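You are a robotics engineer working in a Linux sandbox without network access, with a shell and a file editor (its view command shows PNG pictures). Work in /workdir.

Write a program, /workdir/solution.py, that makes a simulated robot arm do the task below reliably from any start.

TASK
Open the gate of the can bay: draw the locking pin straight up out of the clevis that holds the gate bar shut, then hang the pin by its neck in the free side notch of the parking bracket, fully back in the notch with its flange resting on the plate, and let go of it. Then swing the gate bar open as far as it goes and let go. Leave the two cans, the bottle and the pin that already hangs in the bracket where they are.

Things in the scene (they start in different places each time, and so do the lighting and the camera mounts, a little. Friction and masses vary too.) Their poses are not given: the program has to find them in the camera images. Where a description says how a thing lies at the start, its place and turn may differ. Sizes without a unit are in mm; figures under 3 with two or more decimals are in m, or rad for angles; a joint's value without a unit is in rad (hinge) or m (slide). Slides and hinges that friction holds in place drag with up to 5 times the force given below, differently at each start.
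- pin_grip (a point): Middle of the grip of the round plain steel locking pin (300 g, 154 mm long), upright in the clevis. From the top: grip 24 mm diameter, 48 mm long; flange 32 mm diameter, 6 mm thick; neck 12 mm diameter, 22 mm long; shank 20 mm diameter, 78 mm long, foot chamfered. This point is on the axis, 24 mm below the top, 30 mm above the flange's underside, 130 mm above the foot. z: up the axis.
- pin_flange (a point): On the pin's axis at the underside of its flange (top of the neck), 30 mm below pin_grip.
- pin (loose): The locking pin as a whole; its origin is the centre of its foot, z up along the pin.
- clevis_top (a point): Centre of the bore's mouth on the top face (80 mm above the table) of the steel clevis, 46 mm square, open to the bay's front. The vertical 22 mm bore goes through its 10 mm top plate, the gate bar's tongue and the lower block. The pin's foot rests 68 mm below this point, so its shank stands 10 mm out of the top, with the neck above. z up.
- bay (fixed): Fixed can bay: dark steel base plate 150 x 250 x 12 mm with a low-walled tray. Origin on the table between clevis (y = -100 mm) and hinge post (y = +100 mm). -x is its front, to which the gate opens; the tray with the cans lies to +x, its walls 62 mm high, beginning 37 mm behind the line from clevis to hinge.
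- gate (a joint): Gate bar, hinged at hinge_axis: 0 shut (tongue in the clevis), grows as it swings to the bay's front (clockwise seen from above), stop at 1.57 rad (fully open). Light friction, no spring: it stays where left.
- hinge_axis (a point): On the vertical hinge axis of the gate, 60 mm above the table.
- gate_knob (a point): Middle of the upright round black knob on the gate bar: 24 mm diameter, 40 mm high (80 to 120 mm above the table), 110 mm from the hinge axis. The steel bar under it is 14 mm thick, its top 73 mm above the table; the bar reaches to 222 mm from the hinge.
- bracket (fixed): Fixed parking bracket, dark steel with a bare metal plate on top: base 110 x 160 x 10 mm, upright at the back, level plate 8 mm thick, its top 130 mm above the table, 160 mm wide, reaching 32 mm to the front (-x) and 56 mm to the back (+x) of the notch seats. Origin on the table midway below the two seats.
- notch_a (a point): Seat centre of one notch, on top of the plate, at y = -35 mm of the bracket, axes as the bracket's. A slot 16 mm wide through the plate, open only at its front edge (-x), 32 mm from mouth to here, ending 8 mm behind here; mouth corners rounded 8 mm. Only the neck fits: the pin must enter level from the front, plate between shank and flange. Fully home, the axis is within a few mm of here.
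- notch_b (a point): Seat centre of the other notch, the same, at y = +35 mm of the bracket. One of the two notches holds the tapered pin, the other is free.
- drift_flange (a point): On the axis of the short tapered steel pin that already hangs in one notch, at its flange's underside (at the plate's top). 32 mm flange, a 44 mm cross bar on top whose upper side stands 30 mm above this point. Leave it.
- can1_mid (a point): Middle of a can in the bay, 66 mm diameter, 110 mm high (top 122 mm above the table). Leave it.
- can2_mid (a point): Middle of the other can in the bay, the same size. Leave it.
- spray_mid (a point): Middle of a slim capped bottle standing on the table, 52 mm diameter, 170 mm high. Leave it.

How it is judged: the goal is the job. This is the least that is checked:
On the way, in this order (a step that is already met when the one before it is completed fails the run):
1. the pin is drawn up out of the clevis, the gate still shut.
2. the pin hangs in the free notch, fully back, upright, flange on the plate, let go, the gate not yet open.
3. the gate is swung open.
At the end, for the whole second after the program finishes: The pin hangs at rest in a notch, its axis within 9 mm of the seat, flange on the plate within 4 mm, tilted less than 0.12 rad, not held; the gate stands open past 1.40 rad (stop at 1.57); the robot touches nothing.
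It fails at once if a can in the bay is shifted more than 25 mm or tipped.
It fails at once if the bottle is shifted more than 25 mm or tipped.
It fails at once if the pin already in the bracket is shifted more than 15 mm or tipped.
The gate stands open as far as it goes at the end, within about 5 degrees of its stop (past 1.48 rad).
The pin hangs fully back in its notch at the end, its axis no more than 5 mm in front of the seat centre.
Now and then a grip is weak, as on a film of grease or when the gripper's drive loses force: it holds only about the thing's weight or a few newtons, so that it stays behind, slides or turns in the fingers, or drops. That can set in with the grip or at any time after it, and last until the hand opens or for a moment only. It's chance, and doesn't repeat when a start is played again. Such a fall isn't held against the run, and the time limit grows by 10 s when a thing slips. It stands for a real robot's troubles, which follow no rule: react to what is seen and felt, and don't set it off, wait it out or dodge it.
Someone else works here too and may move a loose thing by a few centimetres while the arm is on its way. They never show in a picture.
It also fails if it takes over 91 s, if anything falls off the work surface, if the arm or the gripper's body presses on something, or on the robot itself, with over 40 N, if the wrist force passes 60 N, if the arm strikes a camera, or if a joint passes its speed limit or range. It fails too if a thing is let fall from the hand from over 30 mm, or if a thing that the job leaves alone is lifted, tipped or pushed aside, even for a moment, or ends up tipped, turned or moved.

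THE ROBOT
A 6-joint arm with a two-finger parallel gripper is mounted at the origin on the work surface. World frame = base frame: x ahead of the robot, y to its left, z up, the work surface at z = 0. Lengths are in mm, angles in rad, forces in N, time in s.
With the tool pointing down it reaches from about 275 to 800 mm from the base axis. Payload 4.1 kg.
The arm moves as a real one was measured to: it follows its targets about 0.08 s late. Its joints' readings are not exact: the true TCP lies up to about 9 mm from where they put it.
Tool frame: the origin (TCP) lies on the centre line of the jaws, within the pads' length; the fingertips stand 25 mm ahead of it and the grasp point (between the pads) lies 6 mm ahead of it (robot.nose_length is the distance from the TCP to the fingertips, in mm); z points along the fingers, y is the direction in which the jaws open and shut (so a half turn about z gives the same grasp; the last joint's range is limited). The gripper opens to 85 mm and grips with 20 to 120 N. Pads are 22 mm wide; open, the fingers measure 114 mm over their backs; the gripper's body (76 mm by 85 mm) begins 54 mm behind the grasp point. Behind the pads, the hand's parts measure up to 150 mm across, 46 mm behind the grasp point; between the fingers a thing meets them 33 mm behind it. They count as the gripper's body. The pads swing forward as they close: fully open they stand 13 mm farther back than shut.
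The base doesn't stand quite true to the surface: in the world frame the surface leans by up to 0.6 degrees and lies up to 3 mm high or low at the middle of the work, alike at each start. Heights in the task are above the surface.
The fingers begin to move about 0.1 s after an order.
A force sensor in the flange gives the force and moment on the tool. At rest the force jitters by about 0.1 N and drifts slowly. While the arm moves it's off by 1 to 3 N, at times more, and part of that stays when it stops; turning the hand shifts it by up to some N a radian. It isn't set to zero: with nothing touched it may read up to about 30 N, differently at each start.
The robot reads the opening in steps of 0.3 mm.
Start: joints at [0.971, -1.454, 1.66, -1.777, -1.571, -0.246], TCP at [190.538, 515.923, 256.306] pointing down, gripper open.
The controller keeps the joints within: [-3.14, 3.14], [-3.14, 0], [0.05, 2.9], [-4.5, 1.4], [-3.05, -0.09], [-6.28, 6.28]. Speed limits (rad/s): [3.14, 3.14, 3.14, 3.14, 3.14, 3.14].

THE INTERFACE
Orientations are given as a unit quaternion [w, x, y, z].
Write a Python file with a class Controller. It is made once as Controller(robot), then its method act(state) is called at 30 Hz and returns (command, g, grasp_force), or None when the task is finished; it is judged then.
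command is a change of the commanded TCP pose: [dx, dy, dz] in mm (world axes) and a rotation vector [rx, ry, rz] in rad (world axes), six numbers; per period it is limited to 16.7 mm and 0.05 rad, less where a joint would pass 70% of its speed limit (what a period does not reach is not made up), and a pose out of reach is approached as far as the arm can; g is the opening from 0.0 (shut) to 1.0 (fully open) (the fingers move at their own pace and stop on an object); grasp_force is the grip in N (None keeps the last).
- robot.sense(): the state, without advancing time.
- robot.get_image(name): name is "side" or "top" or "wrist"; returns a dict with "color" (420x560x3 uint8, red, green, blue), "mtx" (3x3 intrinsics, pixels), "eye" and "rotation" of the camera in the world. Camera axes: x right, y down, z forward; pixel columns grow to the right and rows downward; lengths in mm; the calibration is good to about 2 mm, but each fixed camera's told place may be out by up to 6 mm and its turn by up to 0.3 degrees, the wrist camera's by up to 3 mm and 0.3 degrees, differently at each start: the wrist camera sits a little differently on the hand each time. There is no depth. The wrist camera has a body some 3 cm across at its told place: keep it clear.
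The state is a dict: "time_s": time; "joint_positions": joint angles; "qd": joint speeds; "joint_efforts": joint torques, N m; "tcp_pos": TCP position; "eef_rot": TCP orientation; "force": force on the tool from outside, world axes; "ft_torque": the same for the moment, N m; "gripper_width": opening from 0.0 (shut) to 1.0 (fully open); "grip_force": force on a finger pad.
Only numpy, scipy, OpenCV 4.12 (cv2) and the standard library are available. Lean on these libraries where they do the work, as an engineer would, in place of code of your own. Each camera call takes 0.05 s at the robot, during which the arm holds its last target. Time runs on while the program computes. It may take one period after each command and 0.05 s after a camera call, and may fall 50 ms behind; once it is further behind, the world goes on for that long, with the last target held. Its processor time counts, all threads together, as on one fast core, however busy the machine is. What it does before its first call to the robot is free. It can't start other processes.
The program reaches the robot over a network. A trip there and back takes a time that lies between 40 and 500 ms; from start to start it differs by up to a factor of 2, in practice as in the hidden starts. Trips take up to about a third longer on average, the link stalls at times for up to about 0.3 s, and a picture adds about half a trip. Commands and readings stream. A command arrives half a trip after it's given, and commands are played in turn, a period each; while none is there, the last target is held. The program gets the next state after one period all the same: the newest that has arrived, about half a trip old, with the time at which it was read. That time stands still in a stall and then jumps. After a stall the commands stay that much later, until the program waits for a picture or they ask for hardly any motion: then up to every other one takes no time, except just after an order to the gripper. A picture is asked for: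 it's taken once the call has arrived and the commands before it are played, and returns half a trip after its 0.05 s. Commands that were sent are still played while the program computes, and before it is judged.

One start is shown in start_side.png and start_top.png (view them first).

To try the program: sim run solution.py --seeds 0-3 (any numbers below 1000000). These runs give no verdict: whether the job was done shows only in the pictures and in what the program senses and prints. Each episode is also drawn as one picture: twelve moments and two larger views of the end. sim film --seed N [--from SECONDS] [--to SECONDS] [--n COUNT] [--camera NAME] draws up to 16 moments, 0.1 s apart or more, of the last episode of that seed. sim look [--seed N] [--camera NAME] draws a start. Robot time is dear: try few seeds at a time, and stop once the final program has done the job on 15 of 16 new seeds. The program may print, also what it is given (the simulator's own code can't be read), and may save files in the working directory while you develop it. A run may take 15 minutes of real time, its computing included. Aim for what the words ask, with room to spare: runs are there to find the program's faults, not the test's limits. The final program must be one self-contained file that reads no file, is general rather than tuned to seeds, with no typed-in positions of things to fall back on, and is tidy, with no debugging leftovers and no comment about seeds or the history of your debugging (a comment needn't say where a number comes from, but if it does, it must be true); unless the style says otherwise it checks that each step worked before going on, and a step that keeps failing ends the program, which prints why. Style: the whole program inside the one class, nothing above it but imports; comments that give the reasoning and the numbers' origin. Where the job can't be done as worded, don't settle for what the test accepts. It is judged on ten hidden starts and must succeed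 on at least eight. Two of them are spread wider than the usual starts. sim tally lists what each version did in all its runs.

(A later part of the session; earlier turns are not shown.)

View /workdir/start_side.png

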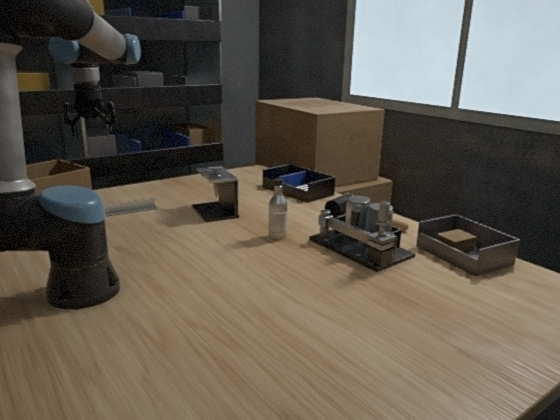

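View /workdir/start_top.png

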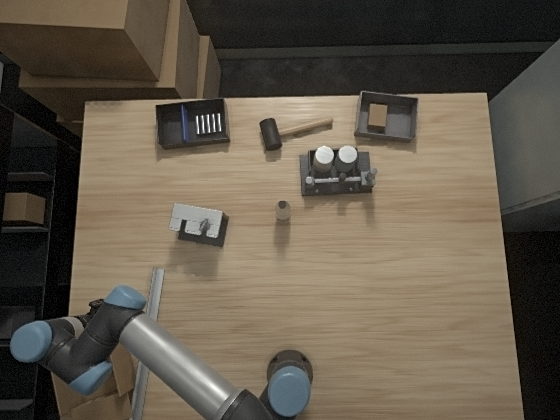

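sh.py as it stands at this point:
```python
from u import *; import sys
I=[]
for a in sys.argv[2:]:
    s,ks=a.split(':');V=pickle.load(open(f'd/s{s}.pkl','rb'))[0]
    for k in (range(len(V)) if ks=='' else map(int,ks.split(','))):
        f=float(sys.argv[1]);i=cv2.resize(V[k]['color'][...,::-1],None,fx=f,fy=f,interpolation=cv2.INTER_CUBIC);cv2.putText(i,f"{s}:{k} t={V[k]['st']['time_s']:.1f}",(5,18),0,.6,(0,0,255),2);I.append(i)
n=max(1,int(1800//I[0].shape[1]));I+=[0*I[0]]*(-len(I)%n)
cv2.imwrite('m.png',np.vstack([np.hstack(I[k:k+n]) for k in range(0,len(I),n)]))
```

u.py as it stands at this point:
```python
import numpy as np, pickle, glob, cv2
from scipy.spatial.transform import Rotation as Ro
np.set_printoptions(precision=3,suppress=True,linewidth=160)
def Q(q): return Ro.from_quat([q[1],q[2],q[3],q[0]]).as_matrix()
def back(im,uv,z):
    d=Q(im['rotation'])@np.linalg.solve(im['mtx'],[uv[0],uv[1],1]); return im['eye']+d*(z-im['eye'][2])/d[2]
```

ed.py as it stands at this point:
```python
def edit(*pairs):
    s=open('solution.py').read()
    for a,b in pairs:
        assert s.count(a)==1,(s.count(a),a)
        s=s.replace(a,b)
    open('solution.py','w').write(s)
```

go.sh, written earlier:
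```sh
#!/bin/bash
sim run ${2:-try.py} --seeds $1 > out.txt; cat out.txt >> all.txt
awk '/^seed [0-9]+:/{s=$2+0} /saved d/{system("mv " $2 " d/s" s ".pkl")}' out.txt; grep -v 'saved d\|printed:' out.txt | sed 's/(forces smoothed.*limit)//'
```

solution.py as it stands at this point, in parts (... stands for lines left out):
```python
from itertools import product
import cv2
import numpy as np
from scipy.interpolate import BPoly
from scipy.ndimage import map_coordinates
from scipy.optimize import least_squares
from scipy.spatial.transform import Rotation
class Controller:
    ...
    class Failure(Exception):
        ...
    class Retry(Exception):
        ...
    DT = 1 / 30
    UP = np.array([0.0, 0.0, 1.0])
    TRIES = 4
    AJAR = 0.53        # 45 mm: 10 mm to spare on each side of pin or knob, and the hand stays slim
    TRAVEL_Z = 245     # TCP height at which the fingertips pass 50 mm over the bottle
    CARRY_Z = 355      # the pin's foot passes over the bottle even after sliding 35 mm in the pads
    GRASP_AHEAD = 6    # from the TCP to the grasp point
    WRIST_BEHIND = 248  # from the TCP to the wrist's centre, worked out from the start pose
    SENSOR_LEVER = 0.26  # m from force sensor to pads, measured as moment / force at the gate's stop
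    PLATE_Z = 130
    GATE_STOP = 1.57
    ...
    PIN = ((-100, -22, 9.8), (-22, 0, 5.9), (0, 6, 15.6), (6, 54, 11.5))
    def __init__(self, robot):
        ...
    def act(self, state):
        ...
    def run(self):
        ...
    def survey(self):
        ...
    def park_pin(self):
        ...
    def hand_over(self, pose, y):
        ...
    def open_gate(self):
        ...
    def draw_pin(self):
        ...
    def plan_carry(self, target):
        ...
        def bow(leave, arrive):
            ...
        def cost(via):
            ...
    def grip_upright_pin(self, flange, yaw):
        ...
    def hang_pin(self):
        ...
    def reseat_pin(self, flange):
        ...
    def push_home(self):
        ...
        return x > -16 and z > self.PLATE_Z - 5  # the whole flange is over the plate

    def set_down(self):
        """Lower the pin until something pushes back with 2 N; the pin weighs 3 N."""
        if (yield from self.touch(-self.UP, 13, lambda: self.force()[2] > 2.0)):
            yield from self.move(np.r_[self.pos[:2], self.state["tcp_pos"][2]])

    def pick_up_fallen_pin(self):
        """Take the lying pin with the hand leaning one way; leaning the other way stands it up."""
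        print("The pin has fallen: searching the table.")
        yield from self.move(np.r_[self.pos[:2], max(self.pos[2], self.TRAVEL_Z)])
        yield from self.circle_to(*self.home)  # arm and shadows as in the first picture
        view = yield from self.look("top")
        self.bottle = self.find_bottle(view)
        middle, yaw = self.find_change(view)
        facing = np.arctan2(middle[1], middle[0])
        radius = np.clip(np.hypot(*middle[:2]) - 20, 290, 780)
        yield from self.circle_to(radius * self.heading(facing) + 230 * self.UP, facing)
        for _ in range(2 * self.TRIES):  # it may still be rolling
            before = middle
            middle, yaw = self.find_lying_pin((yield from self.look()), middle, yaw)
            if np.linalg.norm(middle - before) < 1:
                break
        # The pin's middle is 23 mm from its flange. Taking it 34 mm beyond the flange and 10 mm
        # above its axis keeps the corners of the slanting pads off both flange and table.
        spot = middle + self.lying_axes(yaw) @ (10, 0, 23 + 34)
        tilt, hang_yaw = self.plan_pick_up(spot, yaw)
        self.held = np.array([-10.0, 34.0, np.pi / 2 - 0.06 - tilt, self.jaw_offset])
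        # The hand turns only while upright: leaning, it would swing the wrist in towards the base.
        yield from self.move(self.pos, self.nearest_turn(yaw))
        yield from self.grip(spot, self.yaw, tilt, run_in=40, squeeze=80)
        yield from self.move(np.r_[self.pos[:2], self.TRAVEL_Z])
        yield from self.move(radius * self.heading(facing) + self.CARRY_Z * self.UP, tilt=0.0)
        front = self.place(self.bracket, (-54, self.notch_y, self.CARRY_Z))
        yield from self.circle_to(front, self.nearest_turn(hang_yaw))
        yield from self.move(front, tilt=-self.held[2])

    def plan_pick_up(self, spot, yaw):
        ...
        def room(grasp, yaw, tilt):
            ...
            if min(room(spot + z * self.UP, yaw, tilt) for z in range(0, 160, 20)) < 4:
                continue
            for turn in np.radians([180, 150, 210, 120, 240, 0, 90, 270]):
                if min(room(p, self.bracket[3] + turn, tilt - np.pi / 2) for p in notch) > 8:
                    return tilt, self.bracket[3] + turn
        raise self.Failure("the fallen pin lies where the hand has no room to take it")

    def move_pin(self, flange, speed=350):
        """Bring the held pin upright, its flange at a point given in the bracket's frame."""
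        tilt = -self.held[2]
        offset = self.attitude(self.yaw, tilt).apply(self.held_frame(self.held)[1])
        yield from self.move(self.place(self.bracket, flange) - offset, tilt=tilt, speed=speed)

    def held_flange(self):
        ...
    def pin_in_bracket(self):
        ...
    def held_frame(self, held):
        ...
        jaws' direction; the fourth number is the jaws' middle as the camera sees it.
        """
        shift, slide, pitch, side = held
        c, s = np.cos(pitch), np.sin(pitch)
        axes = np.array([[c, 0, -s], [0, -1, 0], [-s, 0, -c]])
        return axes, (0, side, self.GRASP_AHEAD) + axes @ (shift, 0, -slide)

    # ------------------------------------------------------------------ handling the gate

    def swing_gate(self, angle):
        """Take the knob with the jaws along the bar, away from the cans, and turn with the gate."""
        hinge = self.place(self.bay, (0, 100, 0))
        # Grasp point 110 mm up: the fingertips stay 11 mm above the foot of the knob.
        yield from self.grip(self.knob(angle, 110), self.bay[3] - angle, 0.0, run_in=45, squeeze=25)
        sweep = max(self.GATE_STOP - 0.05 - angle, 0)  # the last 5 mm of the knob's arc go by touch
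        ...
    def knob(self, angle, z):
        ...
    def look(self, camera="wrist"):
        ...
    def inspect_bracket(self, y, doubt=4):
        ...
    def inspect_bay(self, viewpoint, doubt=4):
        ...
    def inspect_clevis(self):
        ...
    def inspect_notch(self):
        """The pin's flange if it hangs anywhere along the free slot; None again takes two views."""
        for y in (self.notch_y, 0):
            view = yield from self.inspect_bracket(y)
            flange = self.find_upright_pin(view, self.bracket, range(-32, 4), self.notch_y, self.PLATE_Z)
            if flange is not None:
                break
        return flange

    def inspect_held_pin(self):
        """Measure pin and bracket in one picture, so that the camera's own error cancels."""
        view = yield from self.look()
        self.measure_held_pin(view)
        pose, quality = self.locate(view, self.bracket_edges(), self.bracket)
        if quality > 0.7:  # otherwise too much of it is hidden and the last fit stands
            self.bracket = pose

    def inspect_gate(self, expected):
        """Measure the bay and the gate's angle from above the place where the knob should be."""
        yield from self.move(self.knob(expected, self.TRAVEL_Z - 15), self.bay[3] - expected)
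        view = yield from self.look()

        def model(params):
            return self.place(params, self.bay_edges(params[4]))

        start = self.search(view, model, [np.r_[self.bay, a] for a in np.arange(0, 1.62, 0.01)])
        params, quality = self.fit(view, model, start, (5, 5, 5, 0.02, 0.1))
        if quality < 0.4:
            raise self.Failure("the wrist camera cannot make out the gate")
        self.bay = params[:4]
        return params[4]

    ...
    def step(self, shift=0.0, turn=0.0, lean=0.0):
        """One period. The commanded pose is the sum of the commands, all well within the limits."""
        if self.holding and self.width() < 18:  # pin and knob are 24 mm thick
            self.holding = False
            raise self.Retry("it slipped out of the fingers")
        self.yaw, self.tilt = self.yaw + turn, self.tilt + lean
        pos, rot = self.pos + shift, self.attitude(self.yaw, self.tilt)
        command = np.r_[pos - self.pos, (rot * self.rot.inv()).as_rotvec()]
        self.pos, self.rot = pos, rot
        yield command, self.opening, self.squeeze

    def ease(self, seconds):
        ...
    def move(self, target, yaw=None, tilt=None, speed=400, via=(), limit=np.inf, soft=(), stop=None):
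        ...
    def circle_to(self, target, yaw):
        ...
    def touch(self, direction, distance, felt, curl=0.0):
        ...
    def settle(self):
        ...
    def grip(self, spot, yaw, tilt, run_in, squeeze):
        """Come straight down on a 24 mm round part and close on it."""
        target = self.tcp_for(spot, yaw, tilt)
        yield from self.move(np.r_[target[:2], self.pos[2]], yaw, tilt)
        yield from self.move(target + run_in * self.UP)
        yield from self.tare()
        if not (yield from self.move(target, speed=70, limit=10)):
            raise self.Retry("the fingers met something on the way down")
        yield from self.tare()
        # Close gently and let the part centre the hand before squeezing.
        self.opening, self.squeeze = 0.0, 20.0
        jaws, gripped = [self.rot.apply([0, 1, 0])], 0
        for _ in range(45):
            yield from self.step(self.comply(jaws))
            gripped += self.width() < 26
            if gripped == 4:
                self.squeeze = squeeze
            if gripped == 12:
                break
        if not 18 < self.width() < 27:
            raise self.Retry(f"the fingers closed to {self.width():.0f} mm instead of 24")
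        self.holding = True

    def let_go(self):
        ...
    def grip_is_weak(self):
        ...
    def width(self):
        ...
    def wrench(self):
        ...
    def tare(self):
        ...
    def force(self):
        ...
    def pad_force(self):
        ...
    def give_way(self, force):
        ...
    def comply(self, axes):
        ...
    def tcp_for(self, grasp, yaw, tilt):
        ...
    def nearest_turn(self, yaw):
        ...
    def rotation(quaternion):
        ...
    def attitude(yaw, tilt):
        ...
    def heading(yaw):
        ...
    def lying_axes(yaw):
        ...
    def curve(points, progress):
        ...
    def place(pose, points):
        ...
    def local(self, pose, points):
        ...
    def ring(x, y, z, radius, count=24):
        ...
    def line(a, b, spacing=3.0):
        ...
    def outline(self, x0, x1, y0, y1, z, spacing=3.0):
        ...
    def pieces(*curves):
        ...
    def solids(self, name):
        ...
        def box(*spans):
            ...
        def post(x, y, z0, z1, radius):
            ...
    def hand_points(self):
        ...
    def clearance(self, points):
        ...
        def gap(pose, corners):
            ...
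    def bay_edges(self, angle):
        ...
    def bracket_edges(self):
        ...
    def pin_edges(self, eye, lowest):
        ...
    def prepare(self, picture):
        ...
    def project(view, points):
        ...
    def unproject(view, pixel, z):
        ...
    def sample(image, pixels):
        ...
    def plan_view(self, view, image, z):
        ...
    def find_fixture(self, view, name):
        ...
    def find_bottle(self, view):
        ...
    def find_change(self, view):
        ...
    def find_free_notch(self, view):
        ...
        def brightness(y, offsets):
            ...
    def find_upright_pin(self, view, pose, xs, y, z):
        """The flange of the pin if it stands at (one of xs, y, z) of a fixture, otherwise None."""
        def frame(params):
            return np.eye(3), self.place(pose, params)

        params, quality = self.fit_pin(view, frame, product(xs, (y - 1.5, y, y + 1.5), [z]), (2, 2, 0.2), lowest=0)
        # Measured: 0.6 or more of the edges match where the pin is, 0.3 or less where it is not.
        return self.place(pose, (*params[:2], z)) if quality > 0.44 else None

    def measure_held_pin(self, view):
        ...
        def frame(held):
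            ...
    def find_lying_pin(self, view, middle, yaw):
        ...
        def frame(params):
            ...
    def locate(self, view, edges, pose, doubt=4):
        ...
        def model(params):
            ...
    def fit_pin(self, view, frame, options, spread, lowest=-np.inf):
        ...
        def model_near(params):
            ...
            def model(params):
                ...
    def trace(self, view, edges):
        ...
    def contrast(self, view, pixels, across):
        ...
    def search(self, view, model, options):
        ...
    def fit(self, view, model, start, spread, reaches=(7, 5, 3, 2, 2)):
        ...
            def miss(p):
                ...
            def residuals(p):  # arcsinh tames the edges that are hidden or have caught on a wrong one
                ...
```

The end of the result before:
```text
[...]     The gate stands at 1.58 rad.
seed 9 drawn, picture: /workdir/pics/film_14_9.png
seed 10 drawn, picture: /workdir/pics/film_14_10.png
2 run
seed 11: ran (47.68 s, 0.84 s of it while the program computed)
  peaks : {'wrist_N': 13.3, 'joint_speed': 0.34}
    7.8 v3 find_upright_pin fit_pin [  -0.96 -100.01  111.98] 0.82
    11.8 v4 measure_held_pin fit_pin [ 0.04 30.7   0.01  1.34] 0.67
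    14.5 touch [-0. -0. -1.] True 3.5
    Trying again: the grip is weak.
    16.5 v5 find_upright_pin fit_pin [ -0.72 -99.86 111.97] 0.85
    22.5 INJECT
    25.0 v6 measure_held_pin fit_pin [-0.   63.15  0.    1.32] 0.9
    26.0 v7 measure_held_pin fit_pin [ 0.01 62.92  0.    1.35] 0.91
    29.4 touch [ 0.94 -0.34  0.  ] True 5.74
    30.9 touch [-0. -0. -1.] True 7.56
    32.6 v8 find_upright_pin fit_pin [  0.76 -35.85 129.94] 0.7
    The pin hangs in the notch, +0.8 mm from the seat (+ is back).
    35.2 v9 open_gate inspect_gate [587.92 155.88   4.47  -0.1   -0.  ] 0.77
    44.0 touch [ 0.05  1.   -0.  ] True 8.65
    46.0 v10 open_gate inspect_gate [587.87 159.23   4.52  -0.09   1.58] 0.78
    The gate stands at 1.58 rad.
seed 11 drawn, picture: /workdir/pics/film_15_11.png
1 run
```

```bash
cd /workdir; python3 sh.py 1.06 9:6,8,9 10:6,9,10 10:12,13 11:7; python3 -c "
from u import *
print(pickle.load(open('d/s9.pkl','rb'))[0][-1]['ctx'])"
```

View /workdir/m.png

```text
{'bay': array([ 491.291, -103.141,    5.255,    0.001]), 'bracket': array([522.379, 197.872,   7.205,   0.373]), 'held': array([ 0.065, 28.937,  0.004,  1.758]), 'notch_y': array(-35), 'bottle': array([402.,  76.])}
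```

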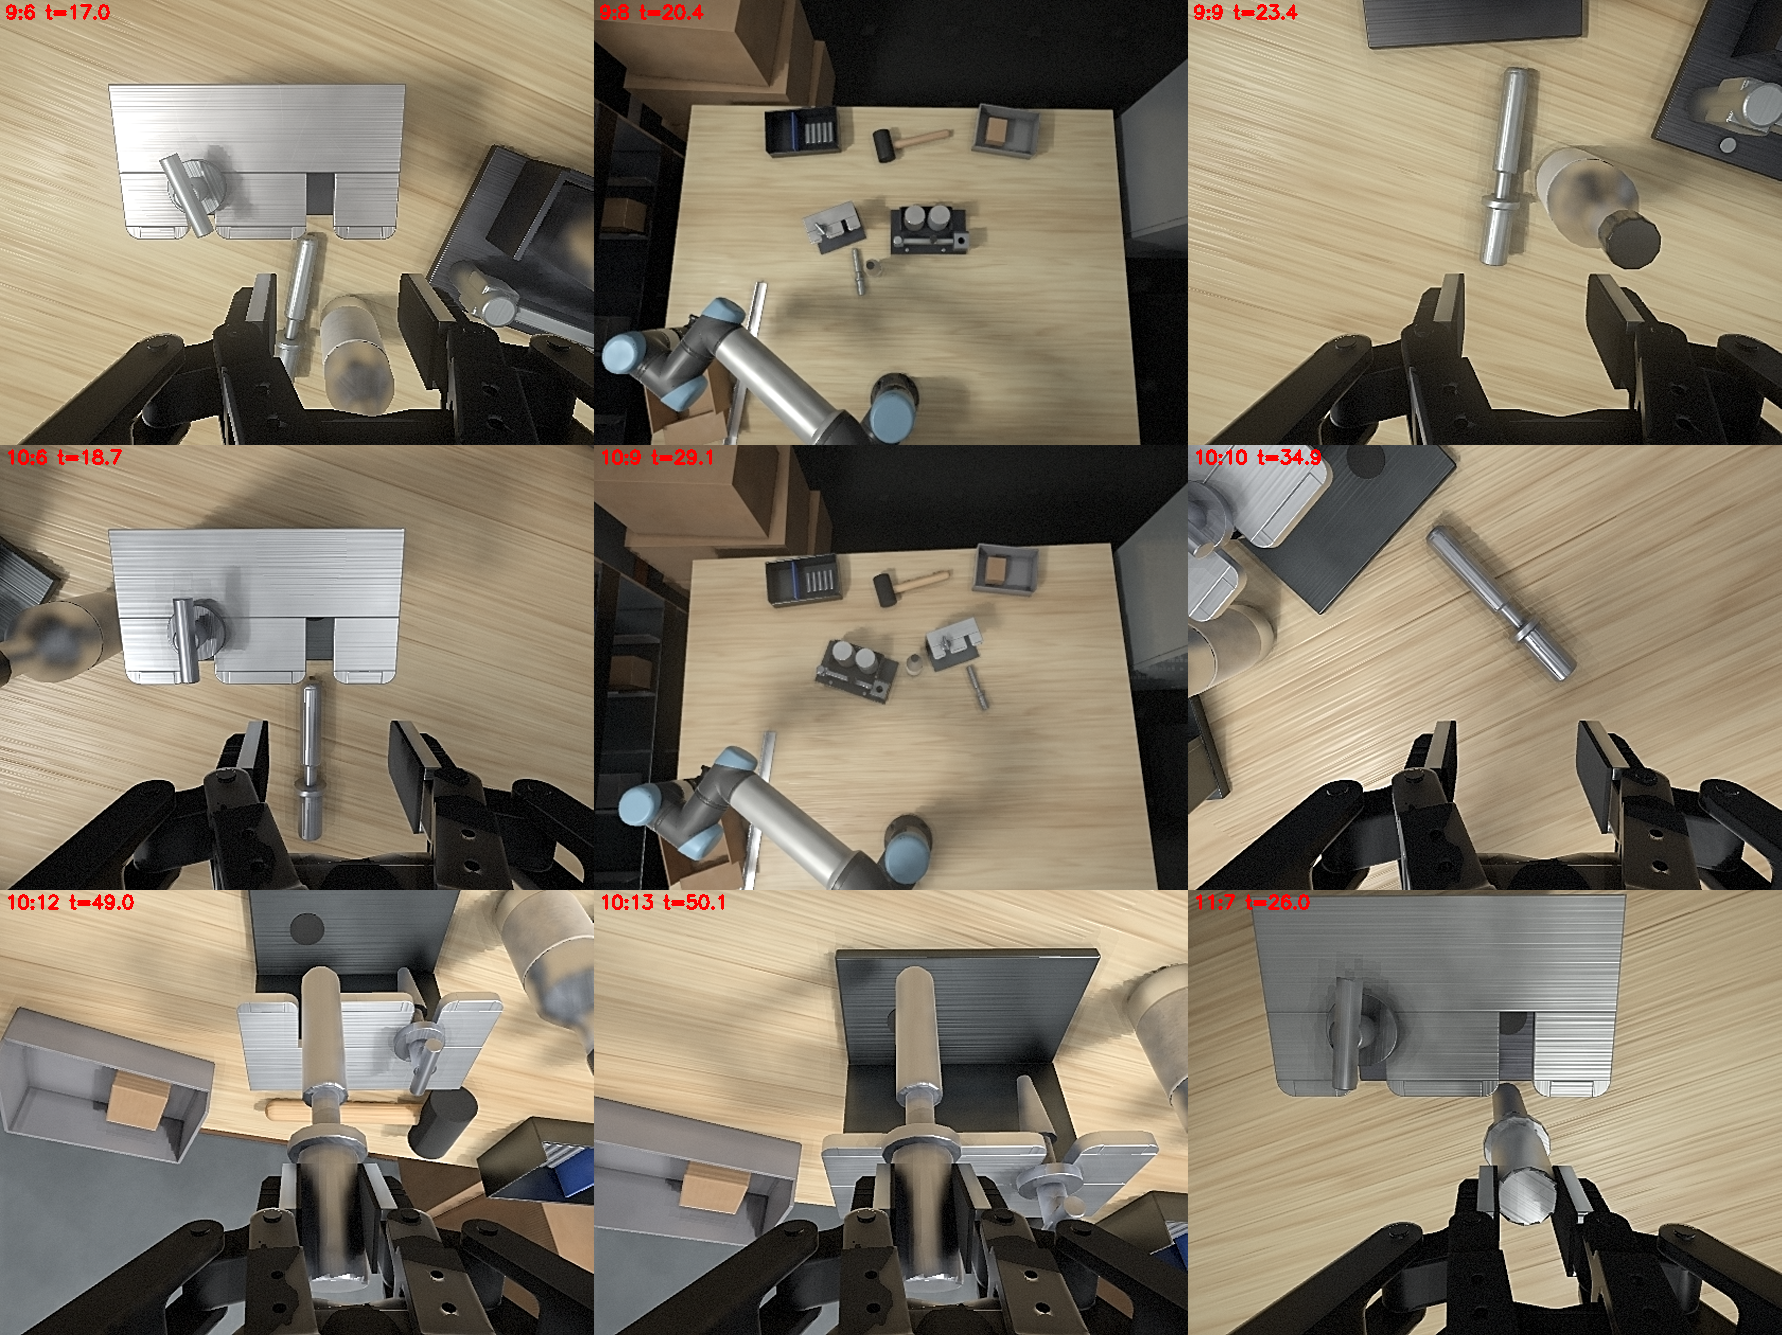

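```bash
cd /workdir; python3 - <<'E'
from ed import edit
s=open('solution.py').read()
def span(a,b): return s[s.index(a):s.index(b)]
edit((span('    def pick_up_fallen_pin','    def move_pin'),''),
('''    # ------------------------------------------------------------------ handling the gate
''','''    # ------------------------------------------------------------------ recovering a fallen pin

    def pick_up_fallen_pin(self):
        """Take the lying pin with the hand leaning one way; leaning the other way stands it up."""
        print("The pin has fallen: searching the table.")
        yield from self.move(np.r_[self.pos[:2], max(self.pos[2], self.TRAVEL_Z)])
        yield from self.circle_to(*self.home)  # arm and shadows as in the first picture
        view = yield from self.look("top")
        self.bottle = self.find_bottle(view)
        middle, yaw = yield from self.inspect_lying_pin(*self.find_change(view))
        if self.plan_pick_up(middle, yaw) is None:
            middle, yaw = yield from self.lay_out_pin(middle, yaw)
        plan = self.plan_pick_up(middle, yaw)
        if plan is None:
            raise self.Retry("the pin rolled to where the hand has no room")
        spot, tilt, hang_yaw = plan
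        above = np.r_[self.pos[:2], self.CARRY_Z]
        # The hand turns only while upright: leaning, it would swing the wrist in towards the base.
        yield from self.move(self.pos, self.nearest_turn(yaw))
        yield from self.grip(spot, self.yaw, tilt, run_in=40, squeeze=80)
        self.held = np.array([-10.0, 34.0, np.pi / 2 - 0.06 - tilt, self.jaw_offset])  # as planned
        yield from self.move(np.r_[self.pos[:2], self.TRAVEL_Z])
        yield from self.move(above, tilt=0.0)
        front = self.place(self.bracket, (-54, self.notch_y, self.CARRY_Z))
        yield from self.circle_to(front, self.nearest_turn(hang_yaw))
        yield from self.move(front, tilt=-self.held[2])

    def plan_pick_up(self, middle, yaw):
        """Grasp point and tilt for a lying pin and the hand's yaw for hanging it; None if no room."""
        # The pin's middle is 23 mm from its flange. Taking it 34 mm beyond the flange and 10 mm
        # above its axis keeps the corners of the slanting pads off both flange and table.
        spot = middle + self.lying_axes(yaw) @ (10, 0, 23 + 34)
        notch = self.place(self.bracket, [(x, self.notch_y, self.PLATE_Z + 34) for x in (-54, 0)])
        # Best is 45 degrees each way, and the hand in front of the bracket, jaws across the slot.
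        for tilt in np.radians([45, 55, 35]):
            if self.has_room(spot, yaw, tilt):
                for hang_yaw in self.bracket[3] + np.radians([180, 150, 210, 120, 240, 0, 90, 270]):
                    if all(self.has_room(p, hang_yaw, tilt - np.pi / 2) for p in notch):
                        return spot, tilt, hang_yaw
        return None

    def lay_out_pin(self, middle, yaw):
        """With the hand upright, move the lying pin to where the leaning hand has room for it."""
        def grasp(middle, yaw, along):  # 10 mm above the axis leaves the fingertips 5 mm off the table
            return middle + along * self.heading(yaw) + 10 * self.UP

        # By the grip or by the shank, with the camera on either side.
        for along, flip in product((-53, 20, 50), (0, np.pi)):
            if self.has_room(grasp(middle, yaw, along), yaw + flip, 0.0):
                break
        else:
            raise self.Failure("the fallen pin lies where the hand has no room to take it")
        # Crosswise to the arm at middling reach, somewhere between the fixtures' bearings.
        bearings = np.linspace(*(np.arctan2(pose[1], pose[0]) for pose in (self.bay, self.bracket)), 9)
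        places = [(radius * self.heading(bearing) + middle[2] * self.UP, bearing + side * np.pi / 2)
                  for radius, bearing, side in product((330, 370, 410, 450), bearings, (-1, 1))]
        for goal, goal_yaw in sorted(places, key=lambda place: np.linalg.norm(place[0] - middle)):
            axis = goal + np.outer(np.linspace(-77, 77, 9), self.heading(goal_yaw))
            if (self.clearance(axis).min() > 50 and self.has_room(grasp(goal, goal_yaw, along), goal_yaw + flip, 0.0)
                    and self.plan_pick_up(goal, goal_yaw)):
                break
        else:
            raise self.Failure("there is no free place to lay the fallen pin out")
        yield from self.grip(grasp(middle, yaw, along), self.nearest_turn(yaw + flip), 0.0, run_in=40, squeeze=60)
        yield from self.move(np.r_[self.pos[:2], self.TRAVEL_Z])
        target = self.tcp_for(grasp(goal, goal_yaw, along), goal_yaw + flip, 0.0)
        yield from self.move(np.r_[target[:2], self.TRAVEL_Z], self.nearest_turn(goal_yaw + flip))
        yield from self.move(target + 8 * self.UP, speed=250)
        yield from self.tare()
        yield from self.set_down()
        yield from self.let_go()
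        return (yield from self.inspect_lying_pin(goal, goal_yaw))

    def has_room(self, grasp, yaw, tilt):
        """Whether the hand can come straight down to a grasp, its wrist within the sheet's reach."""
        rot, tcp = self.attitude(yaw, tilt), self.tcp_for(grasp, yaw, tilt)
        wrist = tcp - rot.apply([0, 0, self.WRIST_BEHIND])
        if not 275 < np.hypot(*wrist[:2]) < 780:
            return False
        hand = tcp + rot.apply(self.hand_points())
        return self.clearance(hand).min() > 6  # obstacles count as solid down to the table

    # ------------------------------------------------------------------ handling the gate
'''),
('''    def inspect_gate(''','''    def inspect_lying_pin(self, middle, yaw):
        """Measure the lying pin from above until two pictures agree that it has stopped rolling."""
        facing = np.arctan2(middle[1], middle[0])
        radius = np.clip(np.hypot(*middle[:2]) - 20, 290, 780)
        yield from self.circle_to(radius * self.heading(facing) + self.TRAVEL_Z * self.UP, facing)
        for _ in range(3 * self.TRIES):
            before = middle
            middle, yaw = self.find_lying_pin((yield from self.look()), middle, yaw)
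            if np.linalg.norm(middle - before) < 1.5:
                return middle, yaw % (2 * np.pi)
        raise self.Retry("the fallen pin does not come to rest")

    def inspect_gate('''),
('''        # Measured: 0.6 or more of the edges match where the pin is, 0.3 or less where it is not.''','''        # Measured: 0.6 or more of the edges match where the pin is, 0.45 or less where it is not.'''),
("quality > 0.44 else","quality > 0.5 else"),
("range(-32, 4)","range(-28, 4)"),
("self.width() < 18:  # pin and knob are 24 mm thick","self.width() < 16:  # the thinnest part gripped is the 20 mm shank"),
("on a 24 mm round part and","on a round part, 20 to 24 mm thick, and"),
("if not 18 < self.width() < 27:","if not 16 < self.width() < 27:  # the pads were measured to give up to 2 mm"),
('closed to {self.width():.0f} mm instead of 24','missed and closed to {self.width():.0f} mm'))
E
F='grep -v locate'
(cat solution.py dev.py; cat <<'E'
def ph(s):
    if s.n==1: s.t0=s.state['time_s']+DELAY; s.inj=(0,8); s.left=8
    return (yield from Base.push_home(s))
Controller.push_home=ph
E
) > try0.py; (cat try0.py; echo DELAY=0.0) >try.py; ./go.sh 4 | $F;  ./go.sh 17 | $F; (cat try0.py; echo DELAY=1.15) >try.py; ./go.sh 12 | $F
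```

```text
seed 4: ran (84.31 s, 2.98 s of it while the program computed)
  peaks : {'wrist_N': 18.8, 'joint_speed': 0.51}
    7.2 v3 find_upright_pin fit_pin [  -0.61 -100.91  111.95] 0.73
    15.5 v4 measure_held_pin fit_pin [-0.   31.22  0.01  0.  ] 0.61
    16.7 v5 measure_held_pin fit_pin [-0.01 29.2   0.01 -0.07] 0.59
    17.1 INJECT
    Trying again: it slipped out of the fingers.
    19.5 v6 find_upright_pin fit_pin [-28.52 -34.26 129.99] 0.43
    20.3 v7 find_upright_pin fit_pin [-24.99 -32.06 129.99] 0.29
    The pin has fallen: searching the table.
    30.5 v9 find_lying_pin fit_pin [ 351.65 -186.95    2.9 ] 0.56
    30.5 v9 find_lying_pin fit_pin [ 355.91 -185.85    6.  ] 0.88
    31.1 v10 find_lying_pin fit_pin [ 355.9  -185.79    6.  ] 0.86
    31.1 v10 find_lying_pin fit_pin [ 352.63 -183.77    9.12] 0.69
    41.4 touch [-0. -0. -1.] True 7.78
    45.6 v11 find_lying_pin fit_pin [ 346.8  -133.76    1.23] 0.67
    45.6 v11 find_lying_pin fit_pin [ 348.32 -138.08    4.28] 0.52
    46.2 v12 find_lying_pin fit_pin [ 346.64 -133.69    1.22] 0.69
    46.2 v12 find_lying_pin fit_pin [ 343.23 -136.08    4.35] 0.54
    59.1 v13 measure_held_pin fit_pin [-9.95 34.89  0.71  0.02] 0.79
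    60.2 v14 measure_held_pin fit_pin [-9.88 34.82  0.71 -0.  ] 0.74
    63.8 touch [ 0.96 -0.29  0.  ] True 6.34
    63.9 touch [-0. -0. -1.] True 0.2
    69.9 v15 find_upright_pin fit_pin [  0.71 -34.82 129.99] 0.64
    The pin hangs in the notch, +0.7 mm from the seat (+ is back).
    72.4 v16 open_gate inspect_gate [589.49 277.96   3.44  -0.22   0.01] 0.83
    80.5 touch [ 0.16  0.99 -0.  ] True 4.72
    82.6 v17 open_gate inspect_gate [587.15 276.95   3.18  -0.21   1.58] 0.74
    The gate stands at 1.58 rad.
seed 4 drawn, picture: /workdir/pics/film_16_4.png
1 run
seed 17: ran (67.28 s, 2.23 s of it while the program computed)
  peaks : {'wrist_N': 16.48, 'joint_speed': 0.61}
    7.0 v3 find_upright_pin fit_pin [  -1.06 -100.3   111.99] 0.86
    14.9 v4 measure_held_pin fit_pin [ 0.05 29.83  0.    0.3 ] 0.71
    16.1 v5 measure_held_pin fit_pin [ 0.02 29.89  0.01  0.45] 0.77
    16.5 INJECT
    Trying again: it slipped out of the fingers.
    18.9 v6 find_upright_pin fit_pin [-22.58  32.74 129.99] 0.35
    19.7 v7 find_upright_pin fit_pin [-29.98  33.21 130.  ] 0.36
    The pin has fallen: searching the table.
    30.0 v9 find_lying_pin fit_pin [ 413.99 -184.06    0.08] 0.71
    30.0 v9 find_lying_pin fit_pin [ 411.43 -186.61    3.16] 0.51
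    30.6 v10 find_lying_pin fit_pin [ 414.02 -184.48    0.07] 0.68
    30.6 v10 find_lying_pin fit_pin [ 411.52 -186.4     3.16] 0.51
    43.0 v11 measure_held_pin fit_pin [-9.99 53.42  0.77 -0.44] 0.6
    44.1 v12 measure_held_pin fit_pin [-10.06  31.27   0.89  -0.48] 0.67
    48.3 touch [1.  0.1 0. ] True 6.85
    48.4 touch [-0. -0. -1.] True 0.08
    54.1 v13 find_upright_pin fit_pin [  1.65  37.05 130.  ] 0.83
    The pin hangs in the notch, +1.6 mm from the seat (+ is back).
    55.8 v14 open_gate inspect_gate [592.01 168.87   7.39  -0.07   0.  ] 0.77
    63.7 touch [ 0.02  1.   -0.  ] True 2.6
    65.6 v15 open_gate inspect_gate [588.31 166.28   7.23  -0.06   1.58] 0.66
    The gate stands at 1.58 rad.
seed 17 drawn, picture: /workdir/pics/film_17_17.png
1 run
seed 12: ran (46.35 s, 1.18 s of it while the program computed)
  peaks : {'wrist_N': 17.82, 'joint_speed': 0.33}
    7.2 v3 find_upright_pin fit_pin [ -1.2  -99.79 112.01] 0.71
    17.2 v4 measure_held_pin fit_pin [ 0.04 30.72  0.01  0.54] 0.81
    18.4 v5 measure_held_pin fit_pin [ 0.08 30.58  0.01  0.59] 0.7
    19.9 INJECT
    20.6 v6 measure_held_pin fit_pin [ 0.06 27.47 -0.05  1.7 ] 0.3
    20.6 v6 measure_held_pin fit_pin [ 0.05 71.88 -0.24  1.2 ] 0.4
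    The held pin is hard to see: going by how it was gripped, and by touch.
    20.6 touch [-0. -0. -1.] True -0.25
    22.8 v7 find_upright_pin fit_pin [-12.01  34.86 129.98] 0.71
    The pin hangs in the notch, -12.0 mm from the seat (+ is back).
    28.3 touch [ 0.94 -0.35  0.  ] True 5.41
    29.5 touch [-0. -0. -1.] True 4.4
    31.6 v8 find_upright_pin fit_pin [  1.54  34.94 129.99] 0.61
    The pin hangs in the notch, +1.5 mm from the seat (+ is back).
    34.6 v9 open_gate inspect_gate [ 548.46 -277.3     8.41   -0.54    0.01] 0.79
    42.7 touch [ 0.47  0.88 -0.  ] True 3.5
    44.7 v10 open_gate inspect_gate [ 545.13 -278.95    9.98   -0.53    1.58] 0.73
    The gate stands at 1.58 rad.
seed 12 drawn, picture: /workdir/pics/film_18_12.png
1 run
```

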